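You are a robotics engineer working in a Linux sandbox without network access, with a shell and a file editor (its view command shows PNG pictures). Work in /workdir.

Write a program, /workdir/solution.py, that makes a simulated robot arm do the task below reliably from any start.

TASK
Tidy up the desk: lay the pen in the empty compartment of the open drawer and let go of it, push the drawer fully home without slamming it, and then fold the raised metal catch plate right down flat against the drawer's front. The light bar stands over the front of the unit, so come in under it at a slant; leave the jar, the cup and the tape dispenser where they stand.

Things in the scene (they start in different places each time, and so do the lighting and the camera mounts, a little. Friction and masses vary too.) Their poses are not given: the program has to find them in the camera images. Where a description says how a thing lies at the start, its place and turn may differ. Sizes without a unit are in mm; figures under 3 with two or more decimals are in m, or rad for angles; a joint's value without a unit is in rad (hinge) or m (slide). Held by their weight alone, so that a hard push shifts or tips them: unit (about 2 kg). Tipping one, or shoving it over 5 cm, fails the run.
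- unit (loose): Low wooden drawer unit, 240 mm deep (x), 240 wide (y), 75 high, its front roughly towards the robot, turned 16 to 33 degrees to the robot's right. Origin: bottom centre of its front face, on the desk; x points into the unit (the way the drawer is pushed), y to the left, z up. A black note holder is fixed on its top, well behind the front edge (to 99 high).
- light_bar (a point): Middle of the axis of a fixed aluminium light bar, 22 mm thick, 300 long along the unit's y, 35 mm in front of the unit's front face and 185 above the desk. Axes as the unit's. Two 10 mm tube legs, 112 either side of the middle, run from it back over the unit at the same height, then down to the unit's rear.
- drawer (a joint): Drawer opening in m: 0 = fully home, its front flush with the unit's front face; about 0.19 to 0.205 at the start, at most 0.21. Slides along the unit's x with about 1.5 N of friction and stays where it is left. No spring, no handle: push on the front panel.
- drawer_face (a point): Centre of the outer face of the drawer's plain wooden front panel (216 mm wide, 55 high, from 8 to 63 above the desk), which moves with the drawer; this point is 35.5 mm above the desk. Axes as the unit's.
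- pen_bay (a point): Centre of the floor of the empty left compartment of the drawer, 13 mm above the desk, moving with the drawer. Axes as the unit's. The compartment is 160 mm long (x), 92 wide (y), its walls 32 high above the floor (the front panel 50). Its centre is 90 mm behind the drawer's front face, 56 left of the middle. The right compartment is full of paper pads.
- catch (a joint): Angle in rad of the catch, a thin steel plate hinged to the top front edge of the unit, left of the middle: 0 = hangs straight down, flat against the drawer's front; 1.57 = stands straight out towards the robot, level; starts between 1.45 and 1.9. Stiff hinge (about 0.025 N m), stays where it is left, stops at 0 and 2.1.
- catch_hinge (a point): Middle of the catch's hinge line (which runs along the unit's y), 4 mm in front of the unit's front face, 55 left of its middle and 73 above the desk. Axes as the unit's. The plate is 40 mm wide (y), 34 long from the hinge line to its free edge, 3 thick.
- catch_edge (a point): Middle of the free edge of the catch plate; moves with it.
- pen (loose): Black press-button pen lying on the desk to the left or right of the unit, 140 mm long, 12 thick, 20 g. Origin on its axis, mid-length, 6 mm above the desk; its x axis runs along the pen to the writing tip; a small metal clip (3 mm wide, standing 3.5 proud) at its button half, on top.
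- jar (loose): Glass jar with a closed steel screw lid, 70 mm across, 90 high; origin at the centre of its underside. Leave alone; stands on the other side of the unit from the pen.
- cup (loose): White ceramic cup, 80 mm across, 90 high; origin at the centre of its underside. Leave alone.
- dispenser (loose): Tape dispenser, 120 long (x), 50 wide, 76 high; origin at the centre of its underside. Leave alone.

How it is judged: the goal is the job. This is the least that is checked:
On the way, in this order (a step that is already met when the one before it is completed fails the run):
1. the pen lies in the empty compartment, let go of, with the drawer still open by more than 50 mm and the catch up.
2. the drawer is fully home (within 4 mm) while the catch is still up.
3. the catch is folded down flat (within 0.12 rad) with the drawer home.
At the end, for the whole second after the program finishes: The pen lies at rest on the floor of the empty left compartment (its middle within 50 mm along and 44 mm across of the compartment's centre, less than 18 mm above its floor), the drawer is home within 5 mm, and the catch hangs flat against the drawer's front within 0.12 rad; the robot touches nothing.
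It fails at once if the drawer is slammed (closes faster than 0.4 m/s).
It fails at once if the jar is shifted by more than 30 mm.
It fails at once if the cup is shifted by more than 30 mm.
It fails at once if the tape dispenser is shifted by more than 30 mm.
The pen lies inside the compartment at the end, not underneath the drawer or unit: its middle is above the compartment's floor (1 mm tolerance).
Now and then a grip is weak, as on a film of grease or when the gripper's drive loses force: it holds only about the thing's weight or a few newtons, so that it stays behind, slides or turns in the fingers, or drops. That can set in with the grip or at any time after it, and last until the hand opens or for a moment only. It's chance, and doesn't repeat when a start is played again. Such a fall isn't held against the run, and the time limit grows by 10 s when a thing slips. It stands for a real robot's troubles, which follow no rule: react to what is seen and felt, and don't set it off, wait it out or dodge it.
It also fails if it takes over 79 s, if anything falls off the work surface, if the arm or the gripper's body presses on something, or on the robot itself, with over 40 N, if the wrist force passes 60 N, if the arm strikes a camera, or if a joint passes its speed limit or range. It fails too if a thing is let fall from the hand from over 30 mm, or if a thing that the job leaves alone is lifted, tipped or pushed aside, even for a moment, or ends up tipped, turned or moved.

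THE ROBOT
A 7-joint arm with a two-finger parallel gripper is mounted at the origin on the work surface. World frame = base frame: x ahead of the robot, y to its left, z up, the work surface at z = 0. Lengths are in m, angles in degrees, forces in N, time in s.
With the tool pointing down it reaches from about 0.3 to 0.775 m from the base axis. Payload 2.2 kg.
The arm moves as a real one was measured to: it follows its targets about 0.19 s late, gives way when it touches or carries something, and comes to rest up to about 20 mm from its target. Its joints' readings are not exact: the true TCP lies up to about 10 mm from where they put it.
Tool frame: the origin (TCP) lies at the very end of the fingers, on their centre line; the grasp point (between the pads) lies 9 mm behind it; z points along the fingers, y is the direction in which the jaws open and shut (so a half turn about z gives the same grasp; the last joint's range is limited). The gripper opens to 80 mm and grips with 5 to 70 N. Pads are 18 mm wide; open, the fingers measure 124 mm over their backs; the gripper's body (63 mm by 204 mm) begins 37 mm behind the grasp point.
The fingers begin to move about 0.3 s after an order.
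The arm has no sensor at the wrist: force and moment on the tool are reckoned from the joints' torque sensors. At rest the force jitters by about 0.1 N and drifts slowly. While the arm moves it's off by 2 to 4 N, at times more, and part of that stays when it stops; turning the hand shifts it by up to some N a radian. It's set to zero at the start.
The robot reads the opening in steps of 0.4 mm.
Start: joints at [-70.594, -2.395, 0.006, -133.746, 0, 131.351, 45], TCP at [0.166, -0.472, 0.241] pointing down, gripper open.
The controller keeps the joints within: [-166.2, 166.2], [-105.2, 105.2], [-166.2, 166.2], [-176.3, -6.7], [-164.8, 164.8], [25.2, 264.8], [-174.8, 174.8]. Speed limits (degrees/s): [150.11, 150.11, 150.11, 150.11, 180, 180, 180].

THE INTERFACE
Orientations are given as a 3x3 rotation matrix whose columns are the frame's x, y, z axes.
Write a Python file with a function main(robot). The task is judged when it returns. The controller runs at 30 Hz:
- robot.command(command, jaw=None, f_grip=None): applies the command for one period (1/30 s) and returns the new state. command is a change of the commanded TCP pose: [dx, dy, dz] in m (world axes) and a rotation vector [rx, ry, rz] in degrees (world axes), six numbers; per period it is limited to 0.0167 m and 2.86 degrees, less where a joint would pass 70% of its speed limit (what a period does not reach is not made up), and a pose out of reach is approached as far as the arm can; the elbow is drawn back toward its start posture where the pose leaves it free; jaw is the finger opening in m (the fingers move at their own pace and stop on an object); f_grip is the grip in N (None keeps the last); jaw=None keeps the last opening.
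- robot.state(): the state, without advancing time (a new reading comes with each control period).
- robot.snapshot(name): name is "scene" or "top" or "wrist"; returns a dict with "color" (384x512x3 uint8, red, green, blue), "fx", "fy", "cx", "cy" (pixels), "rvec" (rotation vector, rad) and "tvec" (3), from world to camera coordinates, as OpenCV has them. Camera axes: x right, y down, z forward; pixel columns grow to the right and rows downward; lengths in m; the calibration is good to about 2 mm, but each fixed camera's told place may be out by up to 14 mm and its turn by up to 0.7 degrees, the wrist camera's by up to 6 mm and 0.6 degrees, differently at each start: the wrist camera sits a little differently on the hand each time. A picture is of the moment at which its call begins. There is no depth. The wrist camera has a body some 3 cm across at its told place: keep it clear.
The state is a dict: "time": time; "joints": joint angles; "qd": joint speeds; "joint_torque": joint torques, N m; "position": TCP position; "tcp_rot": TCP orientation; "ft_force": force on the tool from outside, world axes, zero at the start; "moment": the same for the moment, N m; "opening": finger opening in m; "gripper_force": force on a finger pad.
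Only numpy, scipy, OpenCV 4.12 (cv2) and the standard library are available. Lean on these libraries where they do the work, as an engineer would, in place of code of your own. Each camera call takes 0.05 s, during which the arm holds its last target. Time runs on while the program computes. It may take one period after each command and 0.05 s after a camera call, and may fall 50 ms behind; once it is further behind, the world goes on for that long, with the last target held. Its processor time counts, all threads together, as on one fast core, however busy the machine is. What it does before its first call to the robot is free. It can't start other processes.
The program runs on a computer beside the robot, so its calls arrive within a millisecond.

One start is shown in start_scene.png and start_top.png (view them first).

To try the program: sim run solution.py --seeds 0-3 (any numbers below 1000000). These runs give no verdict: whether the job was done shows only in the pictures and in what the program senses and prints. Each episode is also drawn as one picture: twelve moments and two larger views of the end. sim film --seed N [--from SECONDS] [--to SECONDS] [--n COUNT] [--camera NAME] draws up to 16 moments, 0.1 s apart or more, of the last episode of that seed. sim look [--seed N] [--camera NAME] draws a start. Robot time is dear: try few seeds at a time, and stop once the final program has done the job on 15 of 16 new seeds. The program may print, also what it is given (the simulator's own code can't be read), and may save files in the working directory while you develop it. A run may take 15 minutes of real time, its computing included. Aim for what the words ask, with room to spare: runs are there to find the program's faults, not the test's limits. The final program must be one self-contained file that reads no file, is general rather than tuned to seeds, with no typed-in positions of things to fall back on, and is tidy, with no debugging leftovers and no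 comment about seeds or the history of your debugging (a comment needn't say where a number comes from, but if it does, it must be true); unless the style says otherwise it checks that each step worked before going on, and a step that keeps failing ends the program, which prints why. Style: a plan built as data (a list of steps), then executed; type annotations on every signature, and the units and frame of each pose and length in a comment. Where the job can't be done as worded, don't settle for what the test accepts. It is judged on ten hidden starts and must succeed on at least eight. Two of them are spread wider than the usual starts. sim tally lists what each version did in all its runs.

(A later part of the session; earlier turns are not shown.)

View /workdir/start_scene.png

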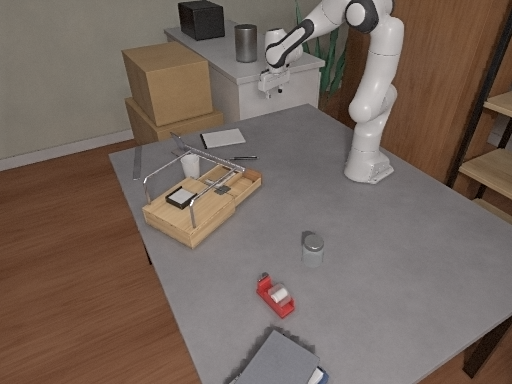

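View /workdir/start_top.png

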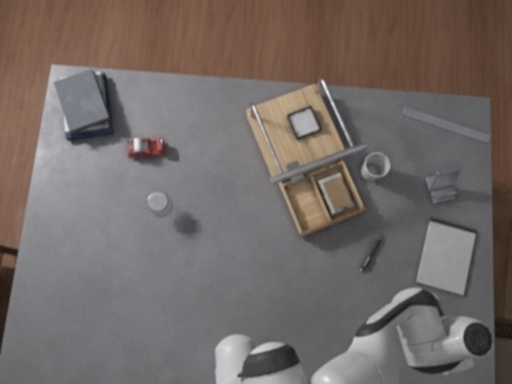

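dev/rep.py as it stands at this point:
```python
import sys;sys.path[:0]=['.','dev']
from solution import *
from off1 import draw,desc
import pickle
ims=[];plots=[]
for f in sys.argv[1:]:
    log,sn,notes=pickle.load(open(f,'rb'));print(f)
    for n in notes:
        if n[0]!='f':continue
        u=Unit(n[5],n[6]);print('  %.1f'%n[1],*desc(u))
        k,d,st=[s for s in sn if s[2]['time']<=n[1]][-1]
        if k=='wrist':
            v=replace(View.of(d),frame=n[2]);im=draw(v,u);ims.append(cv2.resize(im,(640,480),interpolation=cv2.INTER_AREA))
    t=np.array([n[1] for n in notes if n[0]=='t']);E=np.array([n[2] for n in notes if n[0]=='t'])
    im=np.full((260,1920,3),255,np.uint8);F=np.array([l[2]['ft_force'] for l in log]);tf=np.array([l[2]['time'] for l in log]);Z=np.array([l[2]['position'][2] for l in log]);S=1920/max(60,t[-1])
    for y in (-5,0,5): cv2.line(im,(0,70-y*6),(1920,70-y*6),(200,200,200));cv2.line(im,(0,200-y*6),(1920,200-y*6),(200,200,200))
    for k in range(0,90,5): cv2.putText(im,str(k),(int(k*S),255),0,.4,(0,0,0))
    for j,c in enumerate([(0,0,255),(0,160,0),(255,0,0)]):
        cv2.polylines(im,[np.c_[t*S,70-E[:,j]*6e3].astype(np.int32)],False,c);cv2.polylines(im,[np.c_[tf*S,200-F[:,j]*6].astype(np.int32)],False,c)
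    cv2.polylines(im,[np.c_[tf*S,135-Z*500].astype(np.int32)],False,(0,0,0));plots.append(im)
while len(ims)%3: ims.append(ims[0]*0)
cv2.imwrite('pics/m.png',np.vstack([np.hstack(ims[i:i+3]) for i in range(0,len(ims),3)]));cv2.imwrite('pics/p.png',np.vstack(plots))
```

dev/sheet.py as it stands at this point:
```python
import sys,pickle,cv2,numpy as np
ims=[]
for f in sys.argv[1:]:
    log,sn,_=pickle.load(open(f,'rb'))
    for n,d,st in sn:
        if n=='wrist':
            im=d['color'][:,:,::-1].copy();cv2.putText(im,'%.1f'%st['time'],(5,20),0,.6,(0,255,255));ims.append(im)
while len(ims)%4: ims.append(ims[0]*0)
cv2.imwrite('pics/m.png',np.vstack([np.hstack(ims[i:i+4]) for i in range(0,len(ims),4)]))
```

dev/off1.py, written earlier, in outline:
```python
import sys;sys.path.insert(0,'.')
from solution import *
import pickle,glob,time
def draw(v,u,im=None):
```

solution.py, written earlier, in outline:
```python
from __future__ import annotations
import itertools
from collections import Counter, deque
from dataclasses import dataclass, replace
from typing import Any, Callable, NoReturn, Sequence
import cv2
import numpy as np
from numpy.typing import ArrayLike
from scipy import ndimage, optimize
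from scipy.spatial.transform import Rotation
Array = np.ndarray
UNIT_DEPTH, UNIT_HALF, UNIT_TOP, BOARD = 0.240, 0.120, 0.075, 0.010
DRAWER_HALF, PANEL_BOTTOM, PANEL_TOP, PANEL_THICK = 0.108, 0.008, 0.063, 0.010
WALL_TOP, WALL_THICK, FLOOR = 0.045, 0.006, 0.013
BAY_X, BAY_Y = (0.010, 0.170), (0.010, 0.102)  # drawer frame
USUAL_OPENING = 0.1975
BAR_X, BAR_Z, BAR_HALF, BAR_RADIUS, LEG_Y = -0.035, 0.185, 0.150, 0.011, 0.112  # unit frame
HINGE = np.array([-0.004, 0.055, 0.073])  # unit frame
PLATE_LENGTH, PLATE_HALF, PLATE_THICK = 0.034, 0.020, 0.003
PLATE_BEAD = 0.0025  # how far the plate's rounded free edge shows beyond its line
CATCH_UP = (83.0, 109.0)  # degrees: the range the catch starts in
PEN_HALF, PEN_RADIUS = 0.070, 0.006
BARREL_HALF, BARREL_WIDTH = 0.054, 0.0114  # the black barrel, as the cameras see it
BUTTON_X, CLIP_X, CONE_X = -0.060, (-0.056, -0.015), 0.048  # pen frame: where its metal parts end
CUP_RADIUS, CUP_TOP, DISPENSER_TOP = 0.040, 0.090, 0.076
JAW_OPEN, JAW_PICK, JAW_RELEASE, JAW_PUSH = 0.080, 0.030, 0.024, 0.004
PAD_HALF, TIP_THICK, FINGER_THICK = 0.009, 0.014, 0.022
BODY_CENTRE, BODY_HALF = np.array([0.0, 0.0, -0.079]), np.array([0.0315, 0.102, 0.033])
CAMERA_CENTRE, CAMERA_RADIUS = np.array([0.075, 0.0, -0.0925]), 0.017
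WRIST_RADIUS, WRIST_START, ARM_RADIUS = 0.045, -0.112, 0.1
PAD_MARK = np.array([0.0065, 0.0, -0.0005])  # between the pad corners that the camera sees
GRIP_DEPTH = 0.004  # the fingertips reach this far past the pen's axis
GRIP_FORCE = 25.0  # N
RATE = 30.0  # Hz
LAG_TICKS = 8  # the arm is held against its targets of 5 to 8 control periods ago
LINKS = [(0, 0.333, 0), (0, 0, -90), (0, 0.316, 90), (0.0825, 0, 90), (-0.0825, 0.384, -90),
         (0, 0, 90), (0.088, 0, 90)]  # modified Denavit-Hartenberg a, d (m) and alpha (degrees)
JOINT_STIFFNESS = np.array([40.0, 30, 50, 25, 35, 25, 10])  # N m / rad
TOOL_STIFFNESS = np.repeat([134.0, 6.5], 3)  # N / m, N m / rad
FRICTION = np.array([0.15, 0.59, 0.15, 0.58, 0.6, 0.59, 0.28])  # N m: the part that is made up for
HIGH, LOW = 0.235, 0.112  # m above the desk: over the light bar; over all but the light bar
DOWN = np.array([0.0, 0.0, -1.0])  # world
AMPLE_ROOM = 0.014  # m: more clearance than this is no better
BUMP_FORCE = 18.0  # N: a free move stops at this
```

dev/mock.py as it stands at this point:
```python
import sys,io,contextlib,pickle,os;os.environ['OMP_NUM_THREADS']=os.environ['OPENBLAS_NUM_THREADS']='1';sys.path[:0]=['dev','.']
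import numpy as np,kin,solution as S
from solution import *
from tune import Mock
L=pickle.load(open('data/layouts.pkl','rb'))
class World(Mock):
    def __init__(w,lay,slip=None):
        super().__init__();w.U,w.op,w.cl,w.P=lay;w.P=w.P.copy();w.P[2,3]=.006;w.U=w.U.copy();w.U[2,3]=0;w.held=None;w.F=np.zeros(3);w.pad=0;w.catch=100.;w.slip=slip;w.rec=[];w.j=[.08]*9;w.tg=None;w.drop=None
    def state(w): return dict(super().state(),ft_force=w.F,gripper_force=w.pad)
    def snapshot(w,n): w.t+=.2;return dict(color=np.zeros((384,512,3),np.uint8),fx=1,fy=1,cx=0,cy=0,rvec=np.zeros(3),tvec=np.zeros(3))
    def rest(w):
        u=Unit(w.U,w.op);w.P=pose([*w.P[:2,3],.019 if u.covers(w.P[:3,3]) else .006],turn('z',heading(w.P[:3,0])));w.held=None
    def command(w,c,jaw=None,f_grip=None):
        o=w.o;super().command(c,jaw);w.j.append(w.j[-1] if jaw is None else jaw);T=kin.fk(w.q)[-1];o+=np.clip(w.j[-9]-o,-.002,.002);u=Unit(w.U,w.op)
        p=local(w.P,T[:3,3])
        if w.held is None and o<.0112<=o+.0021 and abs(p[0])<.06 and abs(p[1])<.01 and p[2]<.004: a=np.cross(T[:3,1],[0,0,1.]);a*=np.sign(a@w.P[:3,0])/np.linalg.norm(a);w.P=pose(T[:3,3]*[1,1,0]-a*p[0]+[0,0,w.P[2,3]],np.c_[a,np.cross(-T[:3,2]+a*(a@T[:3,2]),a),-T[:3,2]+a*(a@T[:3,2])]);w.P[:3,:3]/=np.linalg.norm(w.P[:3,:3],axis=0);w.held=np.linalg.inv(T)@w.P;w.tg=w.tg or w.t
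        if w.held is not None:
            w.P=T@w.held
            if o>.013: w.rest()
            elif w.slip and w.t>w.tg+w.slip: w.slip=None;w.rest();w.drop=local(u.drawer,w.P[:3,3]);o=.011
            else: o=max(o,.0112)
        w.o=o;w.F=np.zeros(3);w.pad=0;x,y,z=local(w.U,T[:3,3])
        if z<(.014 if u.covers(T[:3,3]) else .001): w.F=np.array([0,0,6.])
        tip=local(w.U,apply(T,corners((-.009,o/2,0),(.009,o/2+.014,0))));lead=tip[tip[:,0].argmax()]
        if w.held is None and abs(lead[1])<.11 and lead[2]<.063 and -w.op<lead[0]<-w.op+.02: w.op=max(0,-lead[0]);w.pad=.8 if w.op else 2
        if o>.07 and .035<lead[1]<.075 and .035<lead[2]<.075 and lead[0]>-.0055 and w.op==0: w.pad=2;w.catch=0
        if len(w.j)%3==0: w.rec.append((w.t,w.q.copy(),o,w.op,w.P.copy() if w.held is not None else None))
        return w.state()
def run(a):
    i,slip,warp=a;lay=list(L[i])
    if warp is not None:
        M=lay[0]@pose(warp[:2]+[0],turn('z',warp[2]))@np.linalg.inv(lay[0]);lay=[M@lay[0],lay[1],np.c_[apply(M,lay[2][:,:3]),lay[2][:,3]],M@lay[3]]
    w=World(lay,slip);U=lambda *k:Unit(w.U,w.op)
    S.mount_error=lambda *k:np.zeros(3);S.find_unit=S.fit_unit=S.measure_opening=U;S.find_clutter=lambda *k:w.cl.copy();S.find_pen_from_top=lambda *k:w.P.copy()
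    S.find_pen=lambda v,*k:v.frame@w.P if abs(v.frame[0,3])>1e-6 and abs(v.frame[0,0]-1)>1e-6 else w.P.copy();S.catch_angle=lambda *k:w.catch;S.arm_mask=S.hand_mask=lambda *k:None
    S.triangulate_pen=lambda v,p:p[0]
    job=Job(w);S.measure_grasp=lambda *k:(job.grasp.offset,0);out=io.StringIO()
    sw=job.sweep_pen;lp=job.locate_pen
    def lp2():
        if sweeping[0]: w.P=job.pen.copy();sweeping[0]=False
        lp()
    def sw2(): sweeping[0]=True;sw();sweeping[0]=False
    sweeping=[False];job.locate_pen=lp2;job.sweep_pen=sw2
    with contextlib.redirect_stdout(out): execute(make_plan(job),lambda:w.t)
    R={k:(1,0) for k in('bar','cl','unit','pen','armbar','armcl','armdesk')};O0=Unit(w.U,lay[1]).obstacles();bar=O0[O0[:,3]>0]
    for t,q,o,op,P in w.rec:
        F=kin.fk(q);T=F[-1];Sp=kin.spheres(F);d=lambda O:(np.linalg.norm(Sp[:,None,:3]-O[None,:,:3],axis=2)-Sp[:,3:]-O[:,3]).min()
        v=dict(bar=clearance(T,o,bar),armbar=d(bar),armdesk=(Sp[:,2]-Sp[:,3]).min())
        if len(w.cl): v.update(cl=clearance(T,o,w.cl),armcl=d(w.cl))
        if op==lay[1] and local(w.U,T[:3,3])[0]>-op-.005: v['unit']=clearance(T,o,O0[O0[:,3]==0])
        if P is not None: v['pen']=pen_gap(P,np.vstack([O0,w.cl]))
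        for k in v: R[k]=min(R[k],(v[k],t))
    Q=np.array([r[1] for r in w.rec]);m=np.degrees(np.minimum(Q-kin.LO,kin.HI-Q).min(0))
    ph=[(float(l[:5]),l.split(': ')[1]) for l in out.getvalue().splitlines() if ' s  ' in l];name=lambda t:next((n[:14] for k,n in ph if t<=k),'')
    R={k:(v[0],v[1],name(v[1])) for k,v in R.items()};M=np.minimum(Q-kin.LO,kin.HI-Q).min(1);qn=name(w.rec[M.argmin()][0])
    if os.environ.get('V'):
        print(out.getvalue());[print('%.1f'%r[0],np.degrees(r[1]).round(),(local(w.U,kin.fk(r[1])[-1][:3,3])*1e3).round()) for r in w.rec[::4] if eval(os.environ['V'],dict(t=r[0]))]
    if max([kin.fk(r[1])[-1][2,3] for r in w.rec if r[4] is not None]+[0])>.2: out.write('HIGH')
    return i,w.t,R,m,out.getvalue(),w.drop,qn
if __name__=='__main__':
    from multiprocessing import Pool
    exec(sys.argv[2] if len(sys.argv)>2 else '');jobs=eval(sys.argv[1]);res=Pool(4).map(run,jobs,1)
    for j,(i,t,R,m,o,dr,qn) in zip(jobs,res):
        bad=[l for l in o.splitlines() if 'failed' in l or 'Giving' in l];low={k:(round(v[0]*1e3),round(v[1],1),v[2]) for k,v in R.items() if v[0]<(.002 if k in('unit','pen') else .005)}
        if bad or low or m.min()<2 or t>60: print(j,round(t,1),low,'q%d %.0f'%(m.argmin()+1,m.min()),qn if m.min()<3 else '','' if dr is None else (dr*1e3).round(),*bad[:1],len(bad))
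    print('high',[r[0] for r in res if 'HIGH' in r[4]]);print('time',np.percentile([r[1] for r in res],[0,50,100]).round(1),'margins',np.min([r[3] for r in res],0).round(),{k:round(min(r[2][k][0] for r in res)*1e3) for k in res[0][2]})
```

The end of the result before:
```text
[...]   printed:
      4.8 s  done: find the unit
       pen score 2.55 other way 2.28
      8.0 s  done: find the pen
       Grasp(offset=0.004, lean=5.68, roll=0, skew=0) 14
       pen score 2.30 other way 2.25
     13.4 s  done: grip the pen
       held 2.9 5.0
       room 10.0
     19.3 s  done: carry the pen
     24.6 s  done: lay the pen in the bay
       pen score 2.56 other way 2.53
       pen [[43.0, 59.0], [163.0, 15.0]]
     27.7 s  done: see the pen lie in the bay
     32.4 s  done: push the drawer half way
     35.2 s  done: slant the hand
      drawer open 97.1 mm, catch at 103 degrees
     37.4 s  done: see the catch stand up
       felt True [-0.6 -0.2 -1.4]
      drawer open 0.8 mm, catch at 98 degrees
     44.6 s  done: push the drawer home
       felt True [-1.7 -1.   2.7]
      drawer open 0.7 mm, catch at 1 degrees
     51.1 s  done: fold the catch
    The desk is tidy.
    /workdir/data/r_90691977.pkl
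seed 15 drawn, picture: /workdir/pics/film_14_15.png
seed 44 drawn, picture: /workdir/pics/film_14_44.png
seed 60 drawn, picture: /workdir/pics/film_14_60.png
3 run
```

```bash
cd /workdir && python3 dev/rep.py data/r_90530655.pkl; cp pics/m.png pics/b.png; python3 dev/sheet.py data/r_90530655.pkl
```

View /workdir/pics/b.png

View /workdir/pics/film_14_15.png

```text
data/r_90530655.pkl
  0.6 [630.9 -37.2  -0. ] [16.1  0.  -0. ] 197.7
  4.4 [632.1 -57.7   4.4] [14.8 -0.3  0.5] 189.9
  4.4 [641.9 -52.3   7.5] [15.  -0.2 -0.2] 200.6
  8.6 [641.9 -53.    7.1] [15.  -0.5 -1. ] 199.6
  10.5 [640.5 -52.    9.1] [15.  -0.5 -1.5] 199.6
  19.2 [645.  -34.9   3.3] [14.1 -1.1 -2.3] 89.1
  25.4 [640.9 -27.8   7.8] [12.8 -1.1 -0.4] 2.5
  33.1 [657.2 -23.   10. ] [11.7 -1.7  0.8] 2.9
  38.8 [657.  -23.5   9.7] [12.3 -2.1  1. ] 2.3
```

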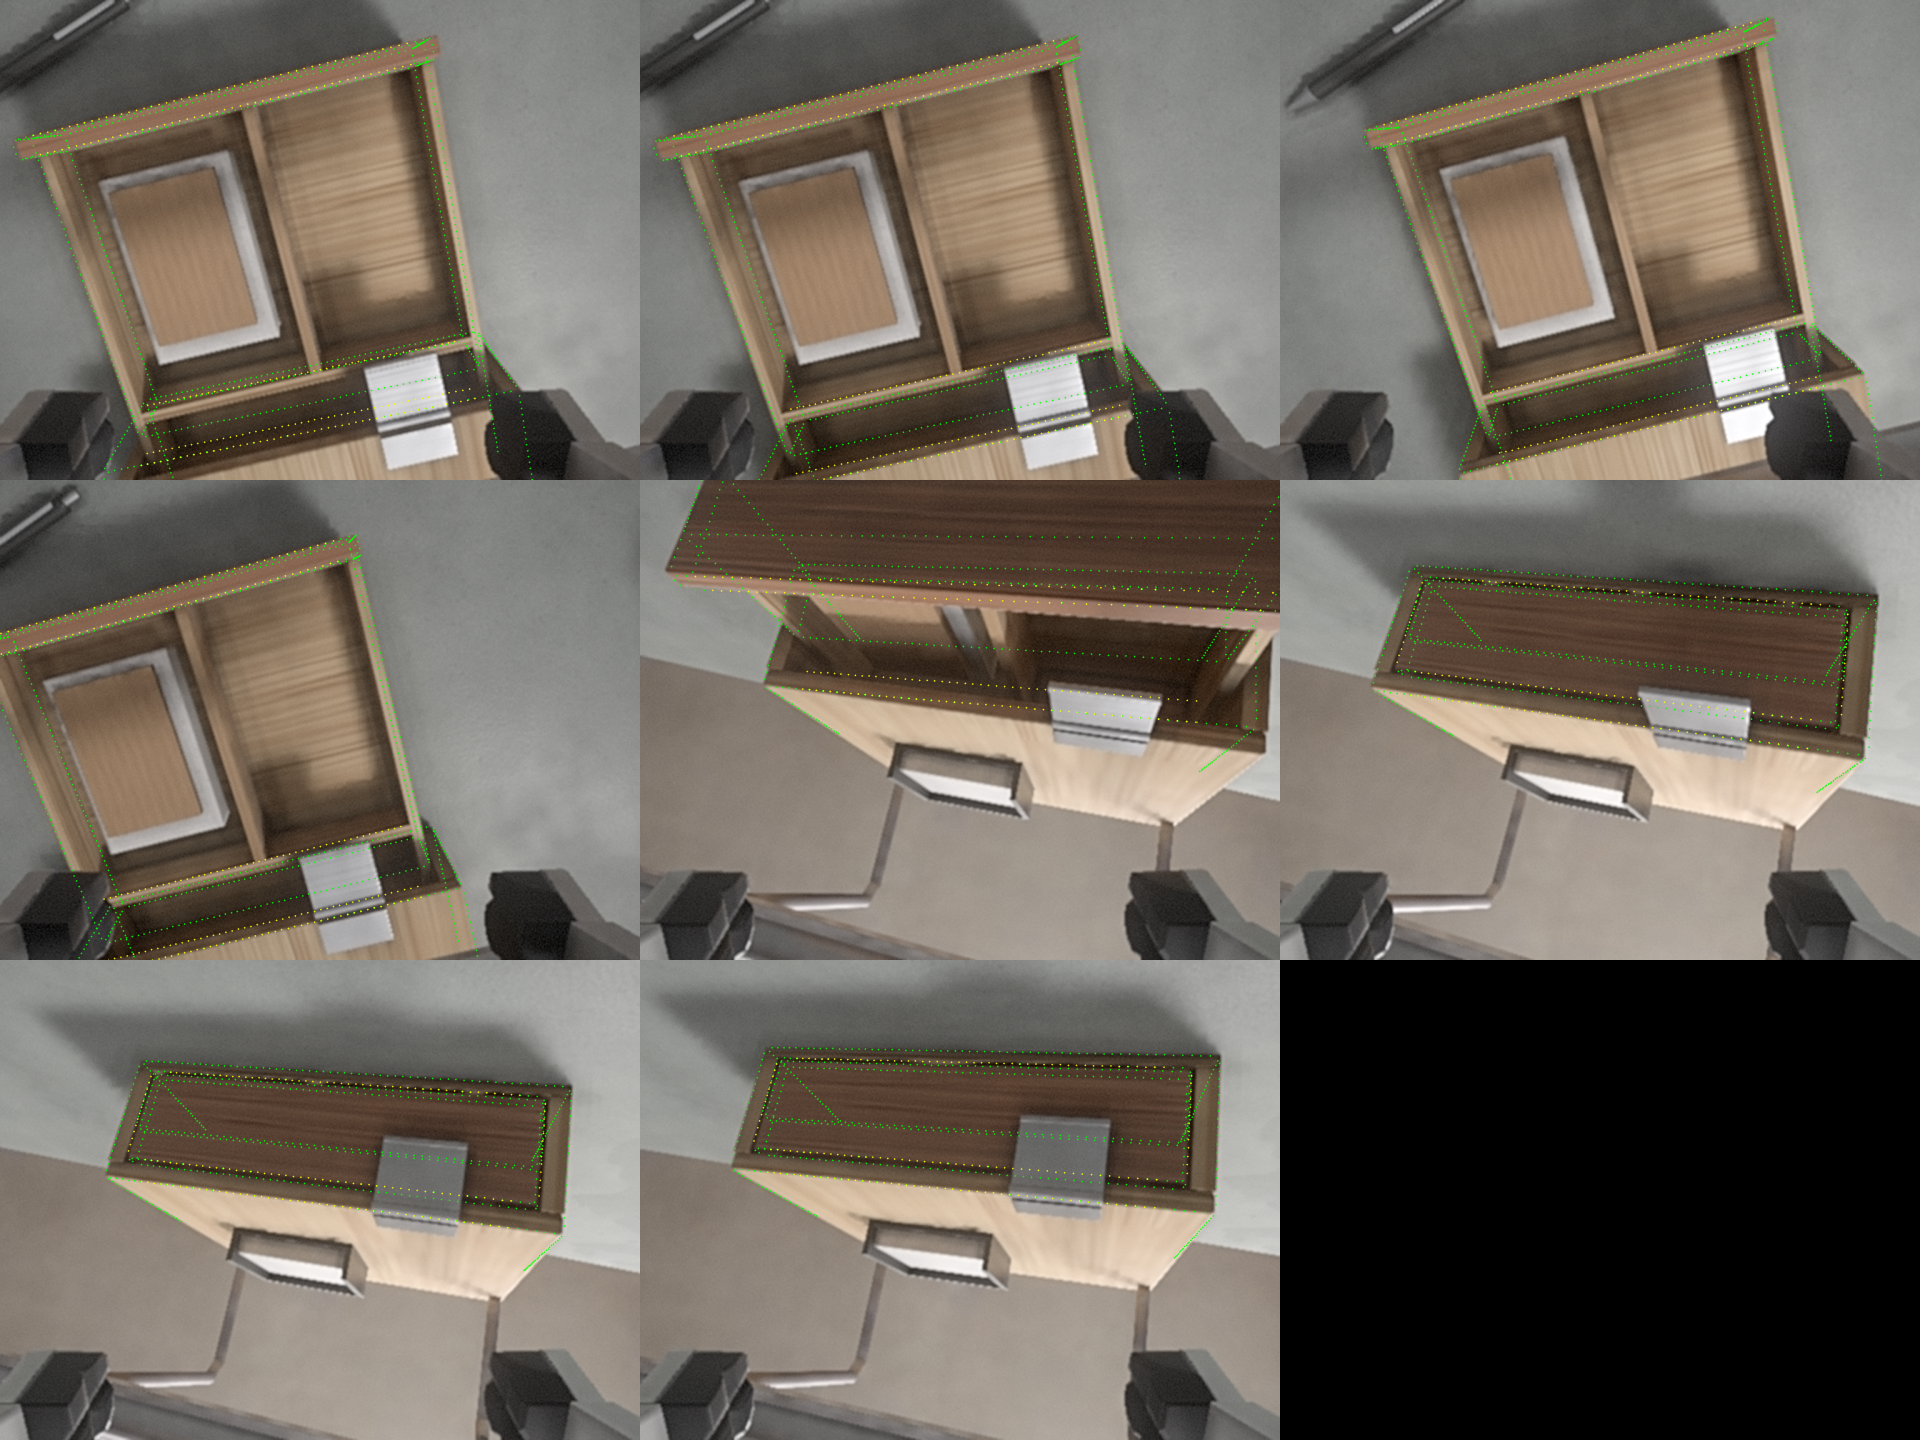

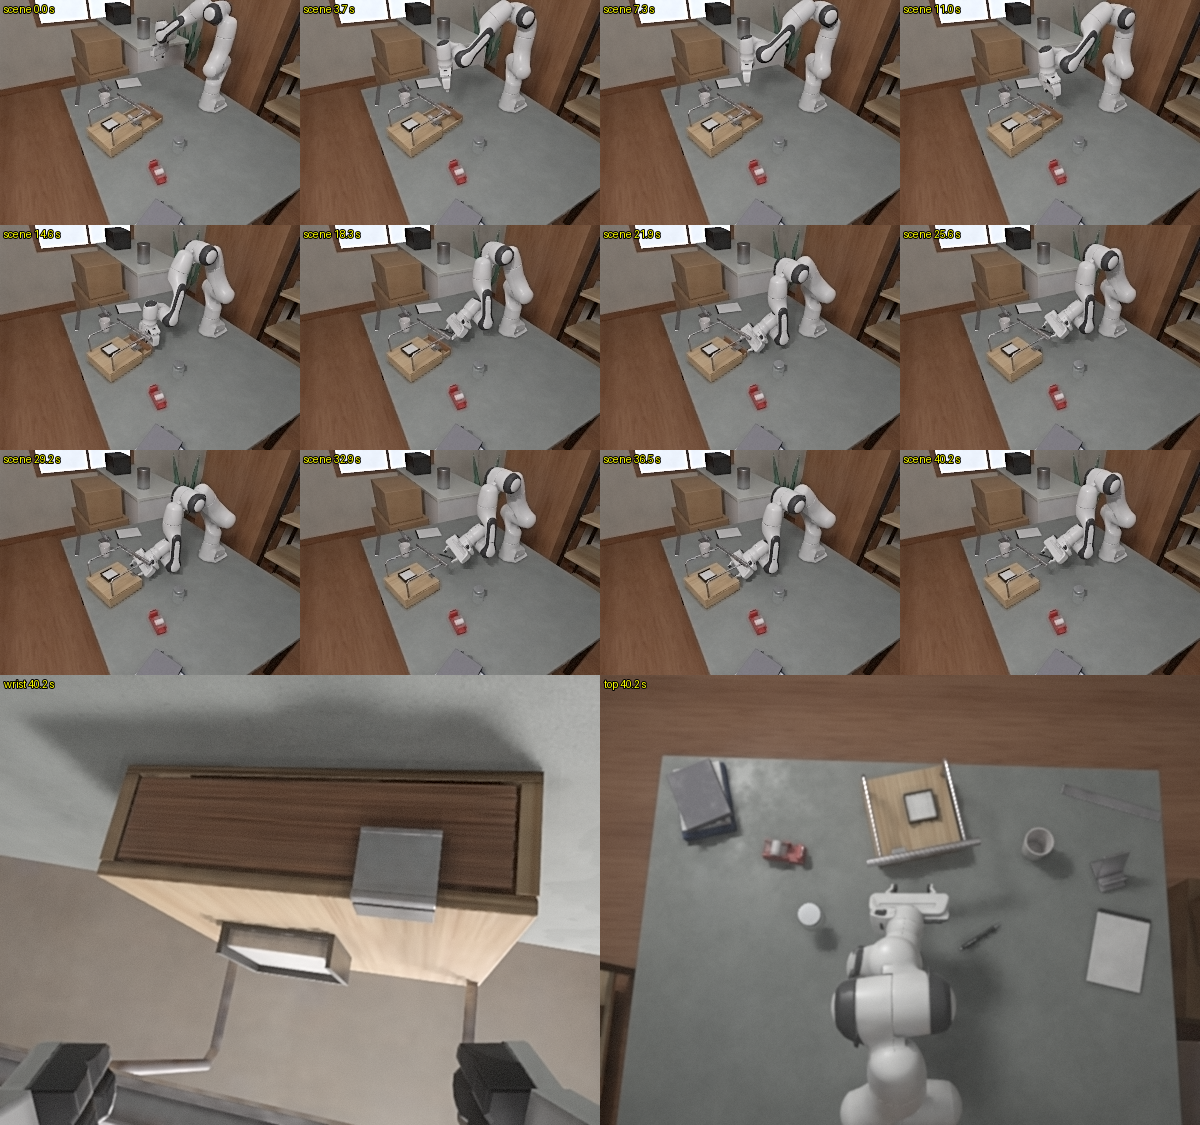

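```bash
cd /workdir && mv data/old_72232141.pkl data/done/s4.pkl; mv data/old_72156756.pkl data/done/s5a.pkl; mv data/done/r_77373517.pkl data/done/s5.pkl; mv data/done/r_77372139.pkl data/done/s6.pkl; mv data/done/r_77358552.pkl data/done/s7.pkl; mv data/r_90530655.pkl data/done/s15.pkl; mv data/r_90679873.pkl data/done/s44.pkl; mv data/r_90691977.pkl data/done/s60.pkl
python3 - <<'E'
import sys;sys.path[:0]=['.','dev']
from solution import *
from off1 import draw,desc
import pickle
ims=[]
for k in (4,5,6,7,15,44,60):
    log,sn,notes=pickle.load(open(f'data/done/s{k}.pkl','rb'));F=[n for n in notes if n[0]=='f' and n[6]<.15][:3]
    for n in F:
        _,d,st=[s for s in sn if s[2]['time']<=n[1]][-1];v=replace(View.of(d),frame=n[2]);u=Unit(n[5],n[6]);print(k,*desc(u))
        if n is not F[2]: ims.append(cv2.resize(draw(v,u)[:560],None,fx=.62,fy=.62,interpolation=cv2.INTER_AREA))
    P=np.array([s['gripper_force'] for _,_,s in log]);t=np.array([s['time'] for _,_,s in log])
    for a,b in zip(F,F[1:]):
        p=P[(t>a[1])&(t<b[1])];print('   pad',' '.join('%.1f'%x for x in p[p>.05][::4]))
_,sn,_=pickle.load(open('data/done/s15.pkl','rb'));ims.append(cv2.resize([d for n,d,s in sn if n=='wrist'][2]['color'][:,:,::-1],ims[0].shape[1::-1]))
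cv2.imwrite('pics/m.png',np.vstack([np.hstack(ims[i:i+3]) for i in range(0,15,3)]))
E
```

View /workdir/pics/m.png

```text
4 [626.2 119.1   6.7] [15.2 -0.4 -0.2] 109.8
4 [632.8 120.7   7.6] [14.6 -1.1  0.5] 2.0
4 [634.  121.    7.9] [14.6 -1.5  0.6] 2.0
   pad 1.7 0.8 0.9 0.9 0.9 0.9 0.9 0.9 0.9 0.8 0.8 0.7 0.8 0.8 0.8 0.8 0.8 0.8 2.2 2.0 2.0 1.9 1.8 1.9 1.9 0.8
   pad 0.4 0.4 0.5 0.5 0.5 0.5 0.9 0.9 0.7 0.7 0.8 1.5 2.2 2.3 1.4
5 [662.6 -22.5   6.1] [18.7 -0.8 -1.1] 107.4
5 [661.  -22.8   8.2] [18.4 -1.   0.5] 2.2
5 [660.6 -23.8   8.8] [19.2 -1.2  1. ] 1.9
   pad 1.1 0.9 0.8 0.8 0.8 0.9 0.9 0.9 0.9 0.8 0.8 0.8 0.8 0.9 0.9 0.9 0.9 2.6 2.3 0.5
   pad 0.2 0.5 0.5 0.5 0.5 0.5 0.8 0.8 0.8 0.8 0.8 2.2 2.2 0.3
6 [642.3  90.9   8. ] [21.3 -1.8  0.7] 105.3
6 [642.7  90.7   8.6] [21.1 -1.6  1.1] 2.2
6 [642.8  90.3   9. ] [21.1 -1.5  1.1] 2.1
   pad 2.7 0.9 0.9 0.9 0.9 0.9 0.9 0.9 0.9 0.8 0.7 0.7 0.8 0.8 0.8 0.8 0.8 0.8 0.8 0.8 1.8 1.5
   pad 0.4 0.4 0.4 0.4 0.4 0.5 0.5 0.7 0.8 0.7 0.7 0.8 0.8 2.3 2.4 1.0
7 [679.5  59.9   9.9] [18.6 -1.8  0.5] 100.9
7 [679.2  60.5   9.7] [18.8 -1.6  0.9] 2.1
7 [679.4  60.1  10. ] [18.9 -1.6  0.9] 2.3
   pad 0.8 0.8 0.9 0.9 0.9 0.9 0.9 0.9 0.8 0.8 0.7 0.8 0.8 0.8 0.8 0.8 0.8 0.8 1.6 1.5
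   pad 0.2 0.4 0.4 0.5 0.5 0.5 0.5 0.6 0.9 0.9 0.8 0.8 0.9 2.1 1.9
15 [645.  -34.9   3.3] [14.1 -1.1 -2.3] 89.1
15 [640.9 -27.8   7.8] [12.8 -1.1 -0.4] 2.5
15 [657.2 -23.   10. ] [11.7 -1.7  0.8] 2.9
   pad 0.6 0.9 0.9 0.9 0.9 0.9 0.9 0.8 0.8 0.7 0.7 0.8 1.8 2.0 0.8
   pad 0.6 0.6 0.7 0.7 1.1 1.6 1.2 3.2 3.0 3.0 3.0 2.9 2.9 3.0 3.0 3.1 3.1 3.1 3.1 3.1 2.9 3.0 2.3
44 [ 640.9 -106.2    7.4] [32.4 -1.2 -1.4] 89.8
44 [ 647.6 -105.4    8.6] [31.  -1.2  0.3] 2.1
44 [ 648.  -106.     8.6] [31.2 -1.3  0.4] 1.8
   pad 0.9 0.9 0.9 0.9 0.9 0.9 0.9 0.8 0.8 0.9 0.9 0.9 0.9 0.9 0.8 0.8 0.8 0.8 0.8 1.4 1.5 1.1
   pad 0.5 0.5 0.5 0.5 0.5 0.5 0.5 0.6 0.9 0.8 0.7 0.8 0.9 1.9 0.9
60 [ 540.4 -111.6    6.7] [30.  -0.1 -0.4] 97.1
60 [ 546.2 -112.8    6.3] [31.3 -0.7  0.6] 0.8
60 [ 545.4 -113.5    6.1] [31.8 -0.9  1. ] 0.7
   pad 0.9 0.9 0.9 0.9 0.9 1.0 1.0 1.0 0.9 0.9 1.0 1.1 1.1 1.1 1.1 1.0 1.0 1.0 2.8 2.8 1.1
   pad 0.5 0.5 0.5 0.5 0.5 0.4 0.5 0.8 0.8 0.7 0.7 0.8 2.7 1.7 0.1
```

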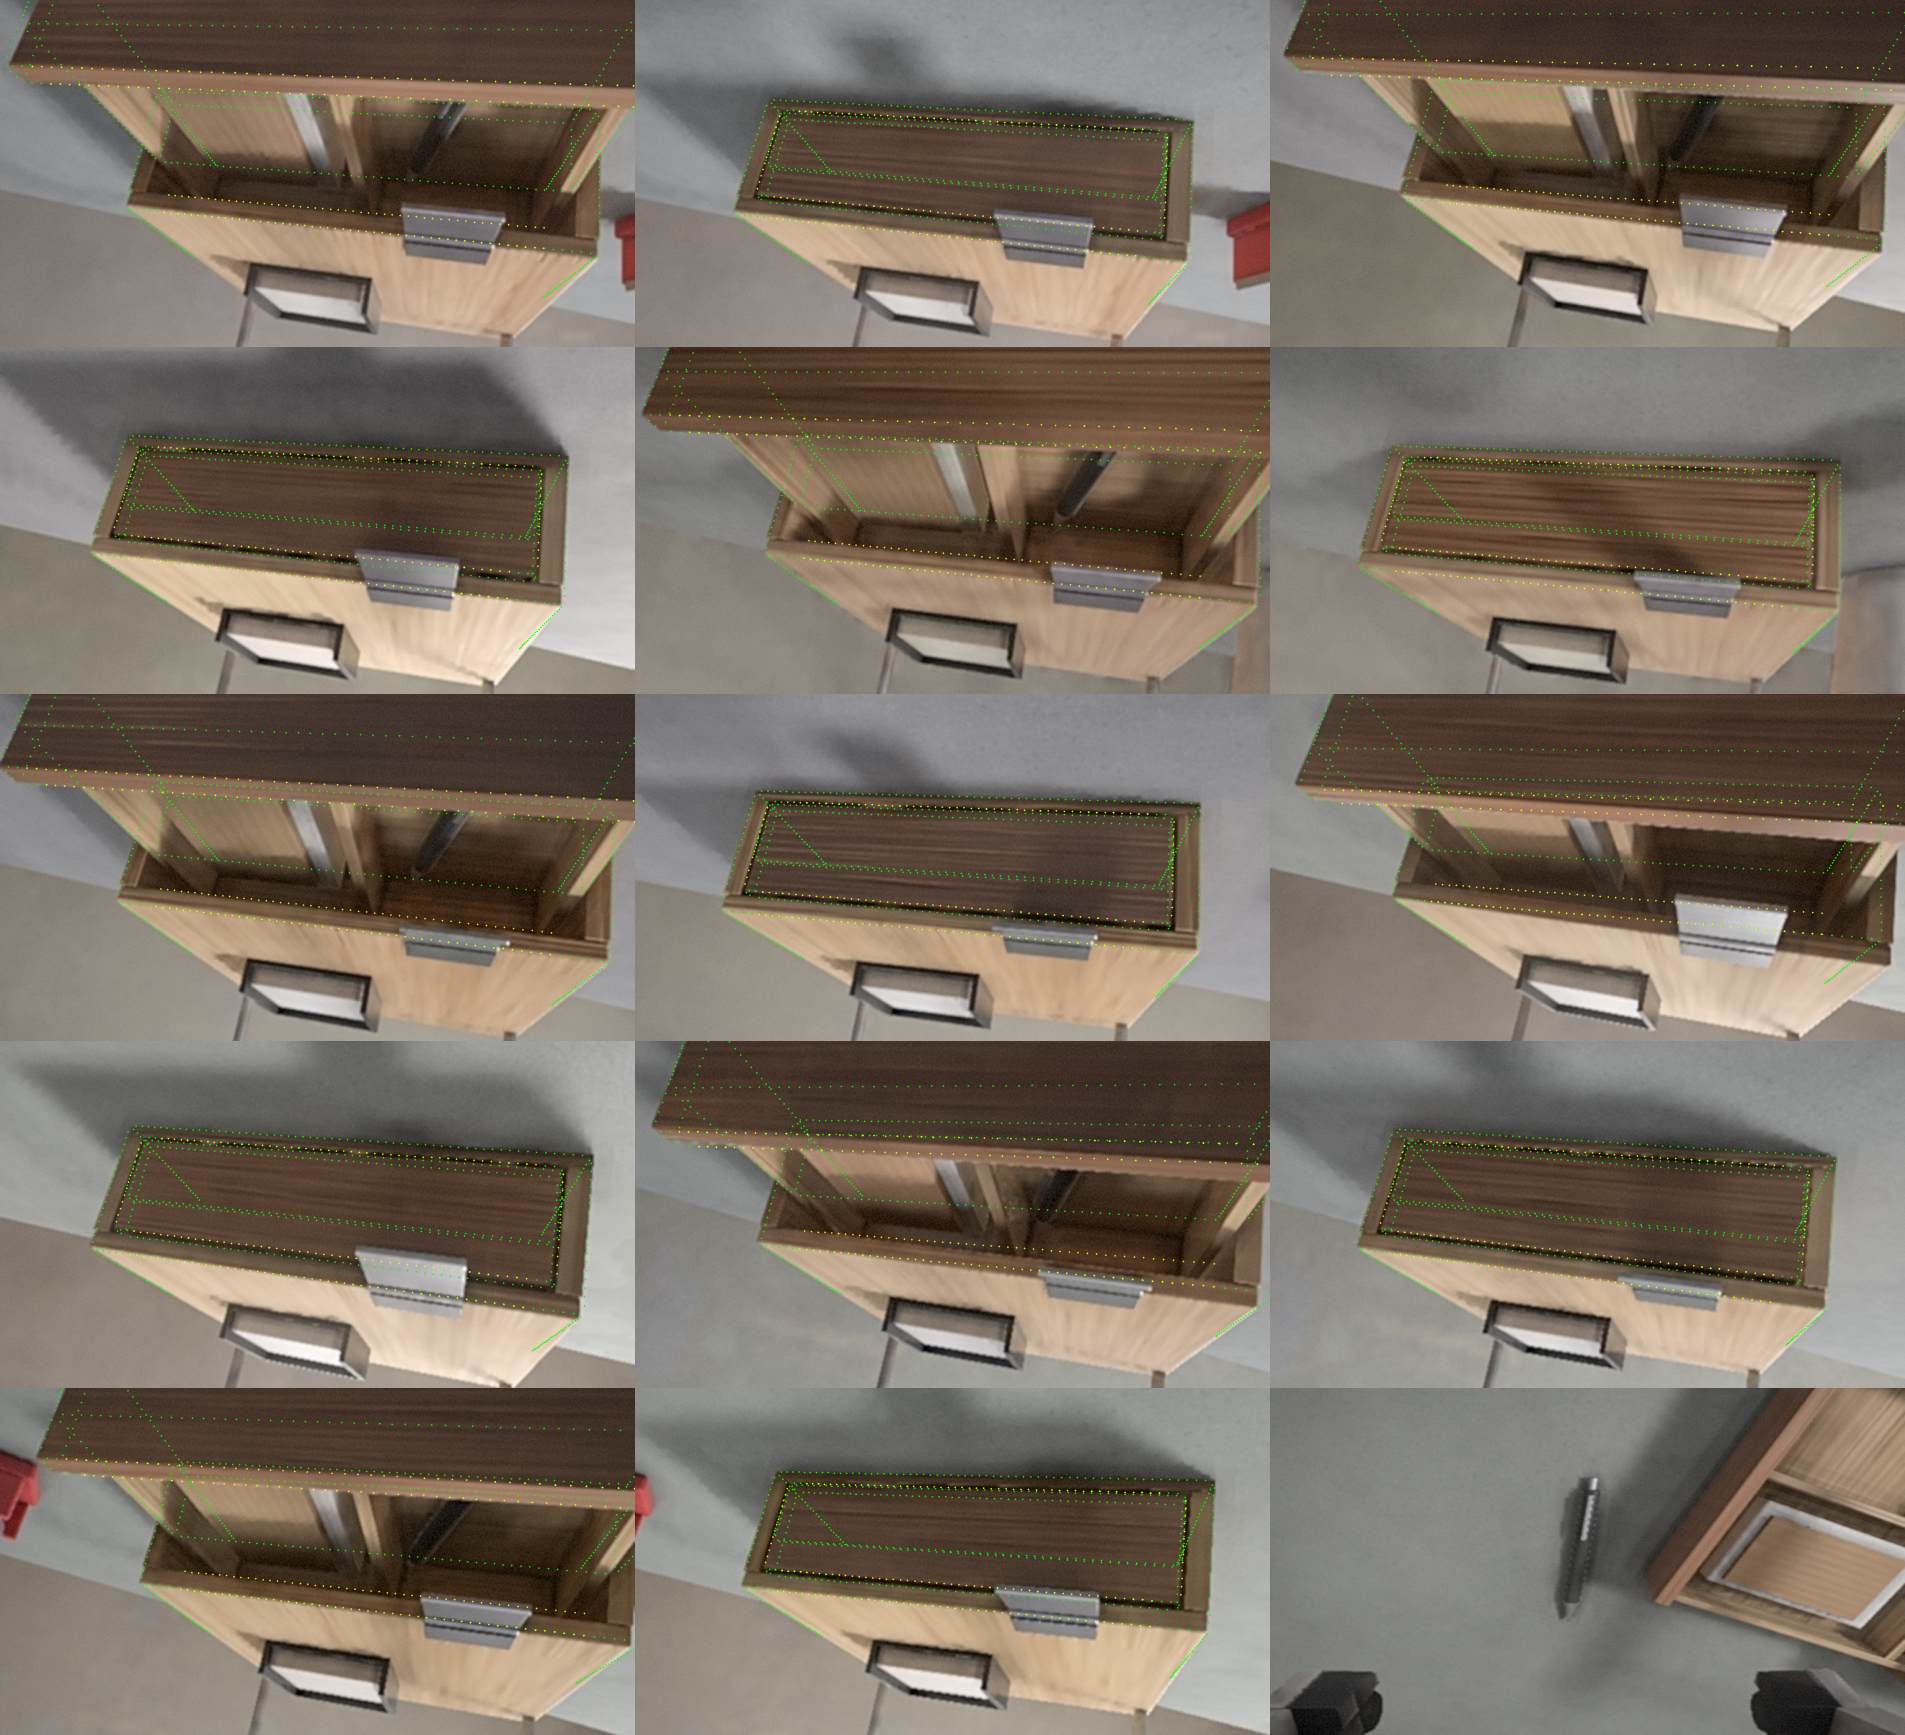

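```bash
cd /workdir && cat > dev/fits.py <<'E'
import sys,os;os.environ['OMP_NUM_THREADS']=os.environ['OPENBLAS_NUM_THREADS']='1';sys.path[:0]=['.','dev']
from solution import *
from off1 import draw,desc
import pickle,glob,time
from multiprocessing import Pool
def cases():
    for f in sorted(glob.glob('data/done/s*.pkl')):
        log,sn,notes=pickle.load(open(f,'rb'));seen=set();F=[n for n in notes if n[0]=='f'][1:]
        for n in F:
            _,d,st=[s for s in sn if s[2]['time']<=n[1]][-1]
            kind='bay' if st['opening']<.016 else 'survey' if n[4]>.15 else 'half' if n[4]>.03 else 'home'
            if kind in seen: continue
            seen.add(kind);v=replace(View.of(d),frame=n[2]);yield f[10:-4],kind,v,hand_mask(v,pose(st['position'],st['tcp_rot']),st['opening'],kind=='bay'),Unit(n[3],n[4])
def fit(kind,v,u,m):
    if kind=='survey':
        u=fit_unit(v,u,m,(50,25,12,6,4),(.03,.006,.008));return fit_unit(v,measure_opening(v,u),m,(4,3),(.003,.003,.001))
    if kind=='bay': return fit_unit(v,u,m,(40,20,10,6,4,3),(.008,.002,.001))
    return fit_unit(v,u,m,(50,25,12,6,4,3),(.012,.004,.006))
def one(c):
    name,kind,v,m,u=c;r=np.random.default_rng(0);R=[];t=time.process_time()
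    for k in range(9):
        s=(k>0)*(1.5 if kind=='survey' else 1);u0=Unit(u.frame@pose(r.normal(size=3)*[.004,.004,.002]*s,Rotation.from_rotvec(r.normal(size=3)*.5*s,degrees=True).as_matrix()),u.opening+abs(r.normal())*.003*s*(kind in('half','home')))
        try: o=fit(kind,v,u0,m)
        except StepFailed as e: R.append([np.nan]*3);o=u0;continue
        if k==0: first=o
        R.append(apply(o.frame,[0,.07,.06]) if kind in('half','home') else apply(o.drawer,[.09,.05,.03]))
    R=np.array(R)*1e3
    return '%s %-6s %s spread %s fails %d  %s %s %.1f t%.2f'%(name,kind,R[0],np.nanmax(np.abs(R-np.nanmedian(R,0)),0),np.isnan(R[:,0]).sum(),*desc(first)[1:],catch_angle(v,first) if kind in('half','home') else 0,(time.process_time()-t)/9),draw(v,first)
C=[c for c in cases() if c[1] in sys.argv[1:]];res=Pool(4).map(one,C);[print(r[0]) for r in res]
ims=[cv2.resize(r[1],None,fx=.47,fy=.47,interpolation=cv2.INTER_AREA) for r in res]
while len(ims)%4: ims.append(ims[0]*0)
cv2.imwrite('pics/m.png',np.vstack([np.hstack(ims[i:i+4]) for i in range(0,len(ims),4)]))
E
python3 dev/fits.py survey bay half home
```

```text
s15 survey [522.  -32.6  36.9] spread [0.5 0.2 1.2] fails 0  [15.  -0.2 -0.2] 200.6 0.0 t0.13
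s15 half   [626.3  35.   60.4] spread [7.3 3.5 4.7] fails 4  [14.1 -1.1 -2.3] 89.1 101.0 t0.11
s15 home   [624.2  40.6  67.3] spread [1.6 1.1 1. ] fails 0  [12.8 -1.1 -0.4] 2.5 88.0 t0.13
s4 survey [511.9 116.7  37.6] spread [0.5 0.5 1.3] fails 0  [15.9  0.8 -0.7] 201.1 0.0 t0.18
s4 bay    [509.  123.3  37.5] spread [0.3 0.3 1.7] fails 0  [16.3  0.6 -0.8] 195.3 0.0 t0.14
s4 half   [606.1 185.7  68. ] spread [0.4 0.6 0.4] fails 0  [16.2 -1.3  0.8] 107.2 97.0 t0.13
s4 home   [613.6 187.3  68.9] spread [0.4 0.5 0.4] fails 0  [14.9 -0.8  0.9] 2.0 92.0 t0.13
s44 survey [ 538.1 -136.    34.6] spread [0.1 0.1 0.7] fails 0  [30.9 -0.4 -1.3] 193.1 0.0 t0.15
s44 bay    [ 535.3 -130.4   35.5] spread [0.4 0.3 2. ] fails 0  [31.3 -0.7 -1.3] 193.3 0.0 t0.12
s44 half   [601.6 -46.5  65.6] spread [6.3 1.8 3.1] fails 0  [32.4 -1.2 -1.4] 89.8 112.0 t0.14
s44 home   [610.6 -46.3  68.9] spread [0.3 0.6 0.2] fails 0  [31.  -1.2  0.3] 2.1 106.0 t0.10
s5 survey [551.5 -30.6  35.9] spread [0.2 0.5 1.7] fails 0  [19.  -0.3 -1.3] 191.1 0.0 t0.16
s5 bay    [549.4 -23.6  35.8] spread [0.6 0.2 1.6] fails 0  [19.2 -0.9 -1.3] 191.6 0.0 t0.13
s5 half   [639.   44.6  64.8] spread [1.4 1.5 3.6] fails 1  [18.7 -0.8 -1.1] 107.4 102.0 t0.14
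s5 home   [638.1  42.7  68.9] spread [0.6 0.7 0.4] fails 0  [18.4 -1.   0.5] 2.2 94.0 t0.12
s5a survey [551.5 -30.7  36.3] spread [0.1 0.4 1.5] fails 0  [19.  -0.3 -1.1] 191.1 0.0 t0.16
s5a bay    [548.1 -23.5  37.3] spread [0.2 0.4 1.1] fails 0  [19.6  0.2 -1.1] 197.1 0.0 t0.12
s6 survey [522.2  74.5  36.8] spread [0.2 0.4 1.4] fails 0  [20.8 -0.5 -0.4] 199.2 0.0 t0.17
s6 bay    [518.1  82.3  37.2] spread [0.2 0.5 1.5] fails 0  [21.2 -0.9 -0.4] 199.7 0.0 t0.13
s6 half   [615.3 154.8  68.8] spread [10.   1.3  3.7] fails 0  [21.3 -1.8  0.7] 105.3 106.0 t0.14
s6 home   [616.3 154.3  69.9] spread [0.3 0.4 0.4] fails 0  [21.1 -1.6  1.1] 2.2 101.0 t0.12
s60 survey [ 426.8 -149.    34.6] spread [0.  0.1 0.4] fails 0  [31.2  0.4 -1.2] 203.7 0.0 t0.16
s60 bay    [ 428.5 -141.    34.5] spread [0.1 0.2 0.9] fails 0  [31.5  0.3 -1.3] 203.8 0.0 t0.12
s60 half   [505.2 -50.7  66.2] spread [4.5 1.5 1.4] fails 0  [30.  -0.1 -0.4] 97.1 103.0 t0.14
s60 home   [509.5 -53.9  67.1] spread [0.6 1.  0.5] fails 0  [31.3 -0.7  0.6] 0.8 98.0 t0.13
s7 survey [567.   53.9  34.8] spread [0.1 0.3 1.3] fails 0  [18.4 -0.7 -1. ] 194.7 0.0 t0.18
s7 bay    [562.9  60.7  35.8] spread [0.1 0.3 1.1] fails 0  [18.8 -0.9 -0.9] 195.1 0.0 t0.12
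s7 half   [655.6 125.1  70.4] spread [0.3 0.5 0.5] fails 0  [18.6 -1.8  0.5] 100.9 110.0 t0.13
s7 home   [655.3 125.3  70.8] spread [0.3 0.4 0.5] fails 0  [18.8 -1.6  0.9] 2.1 106.0 t0.12
```

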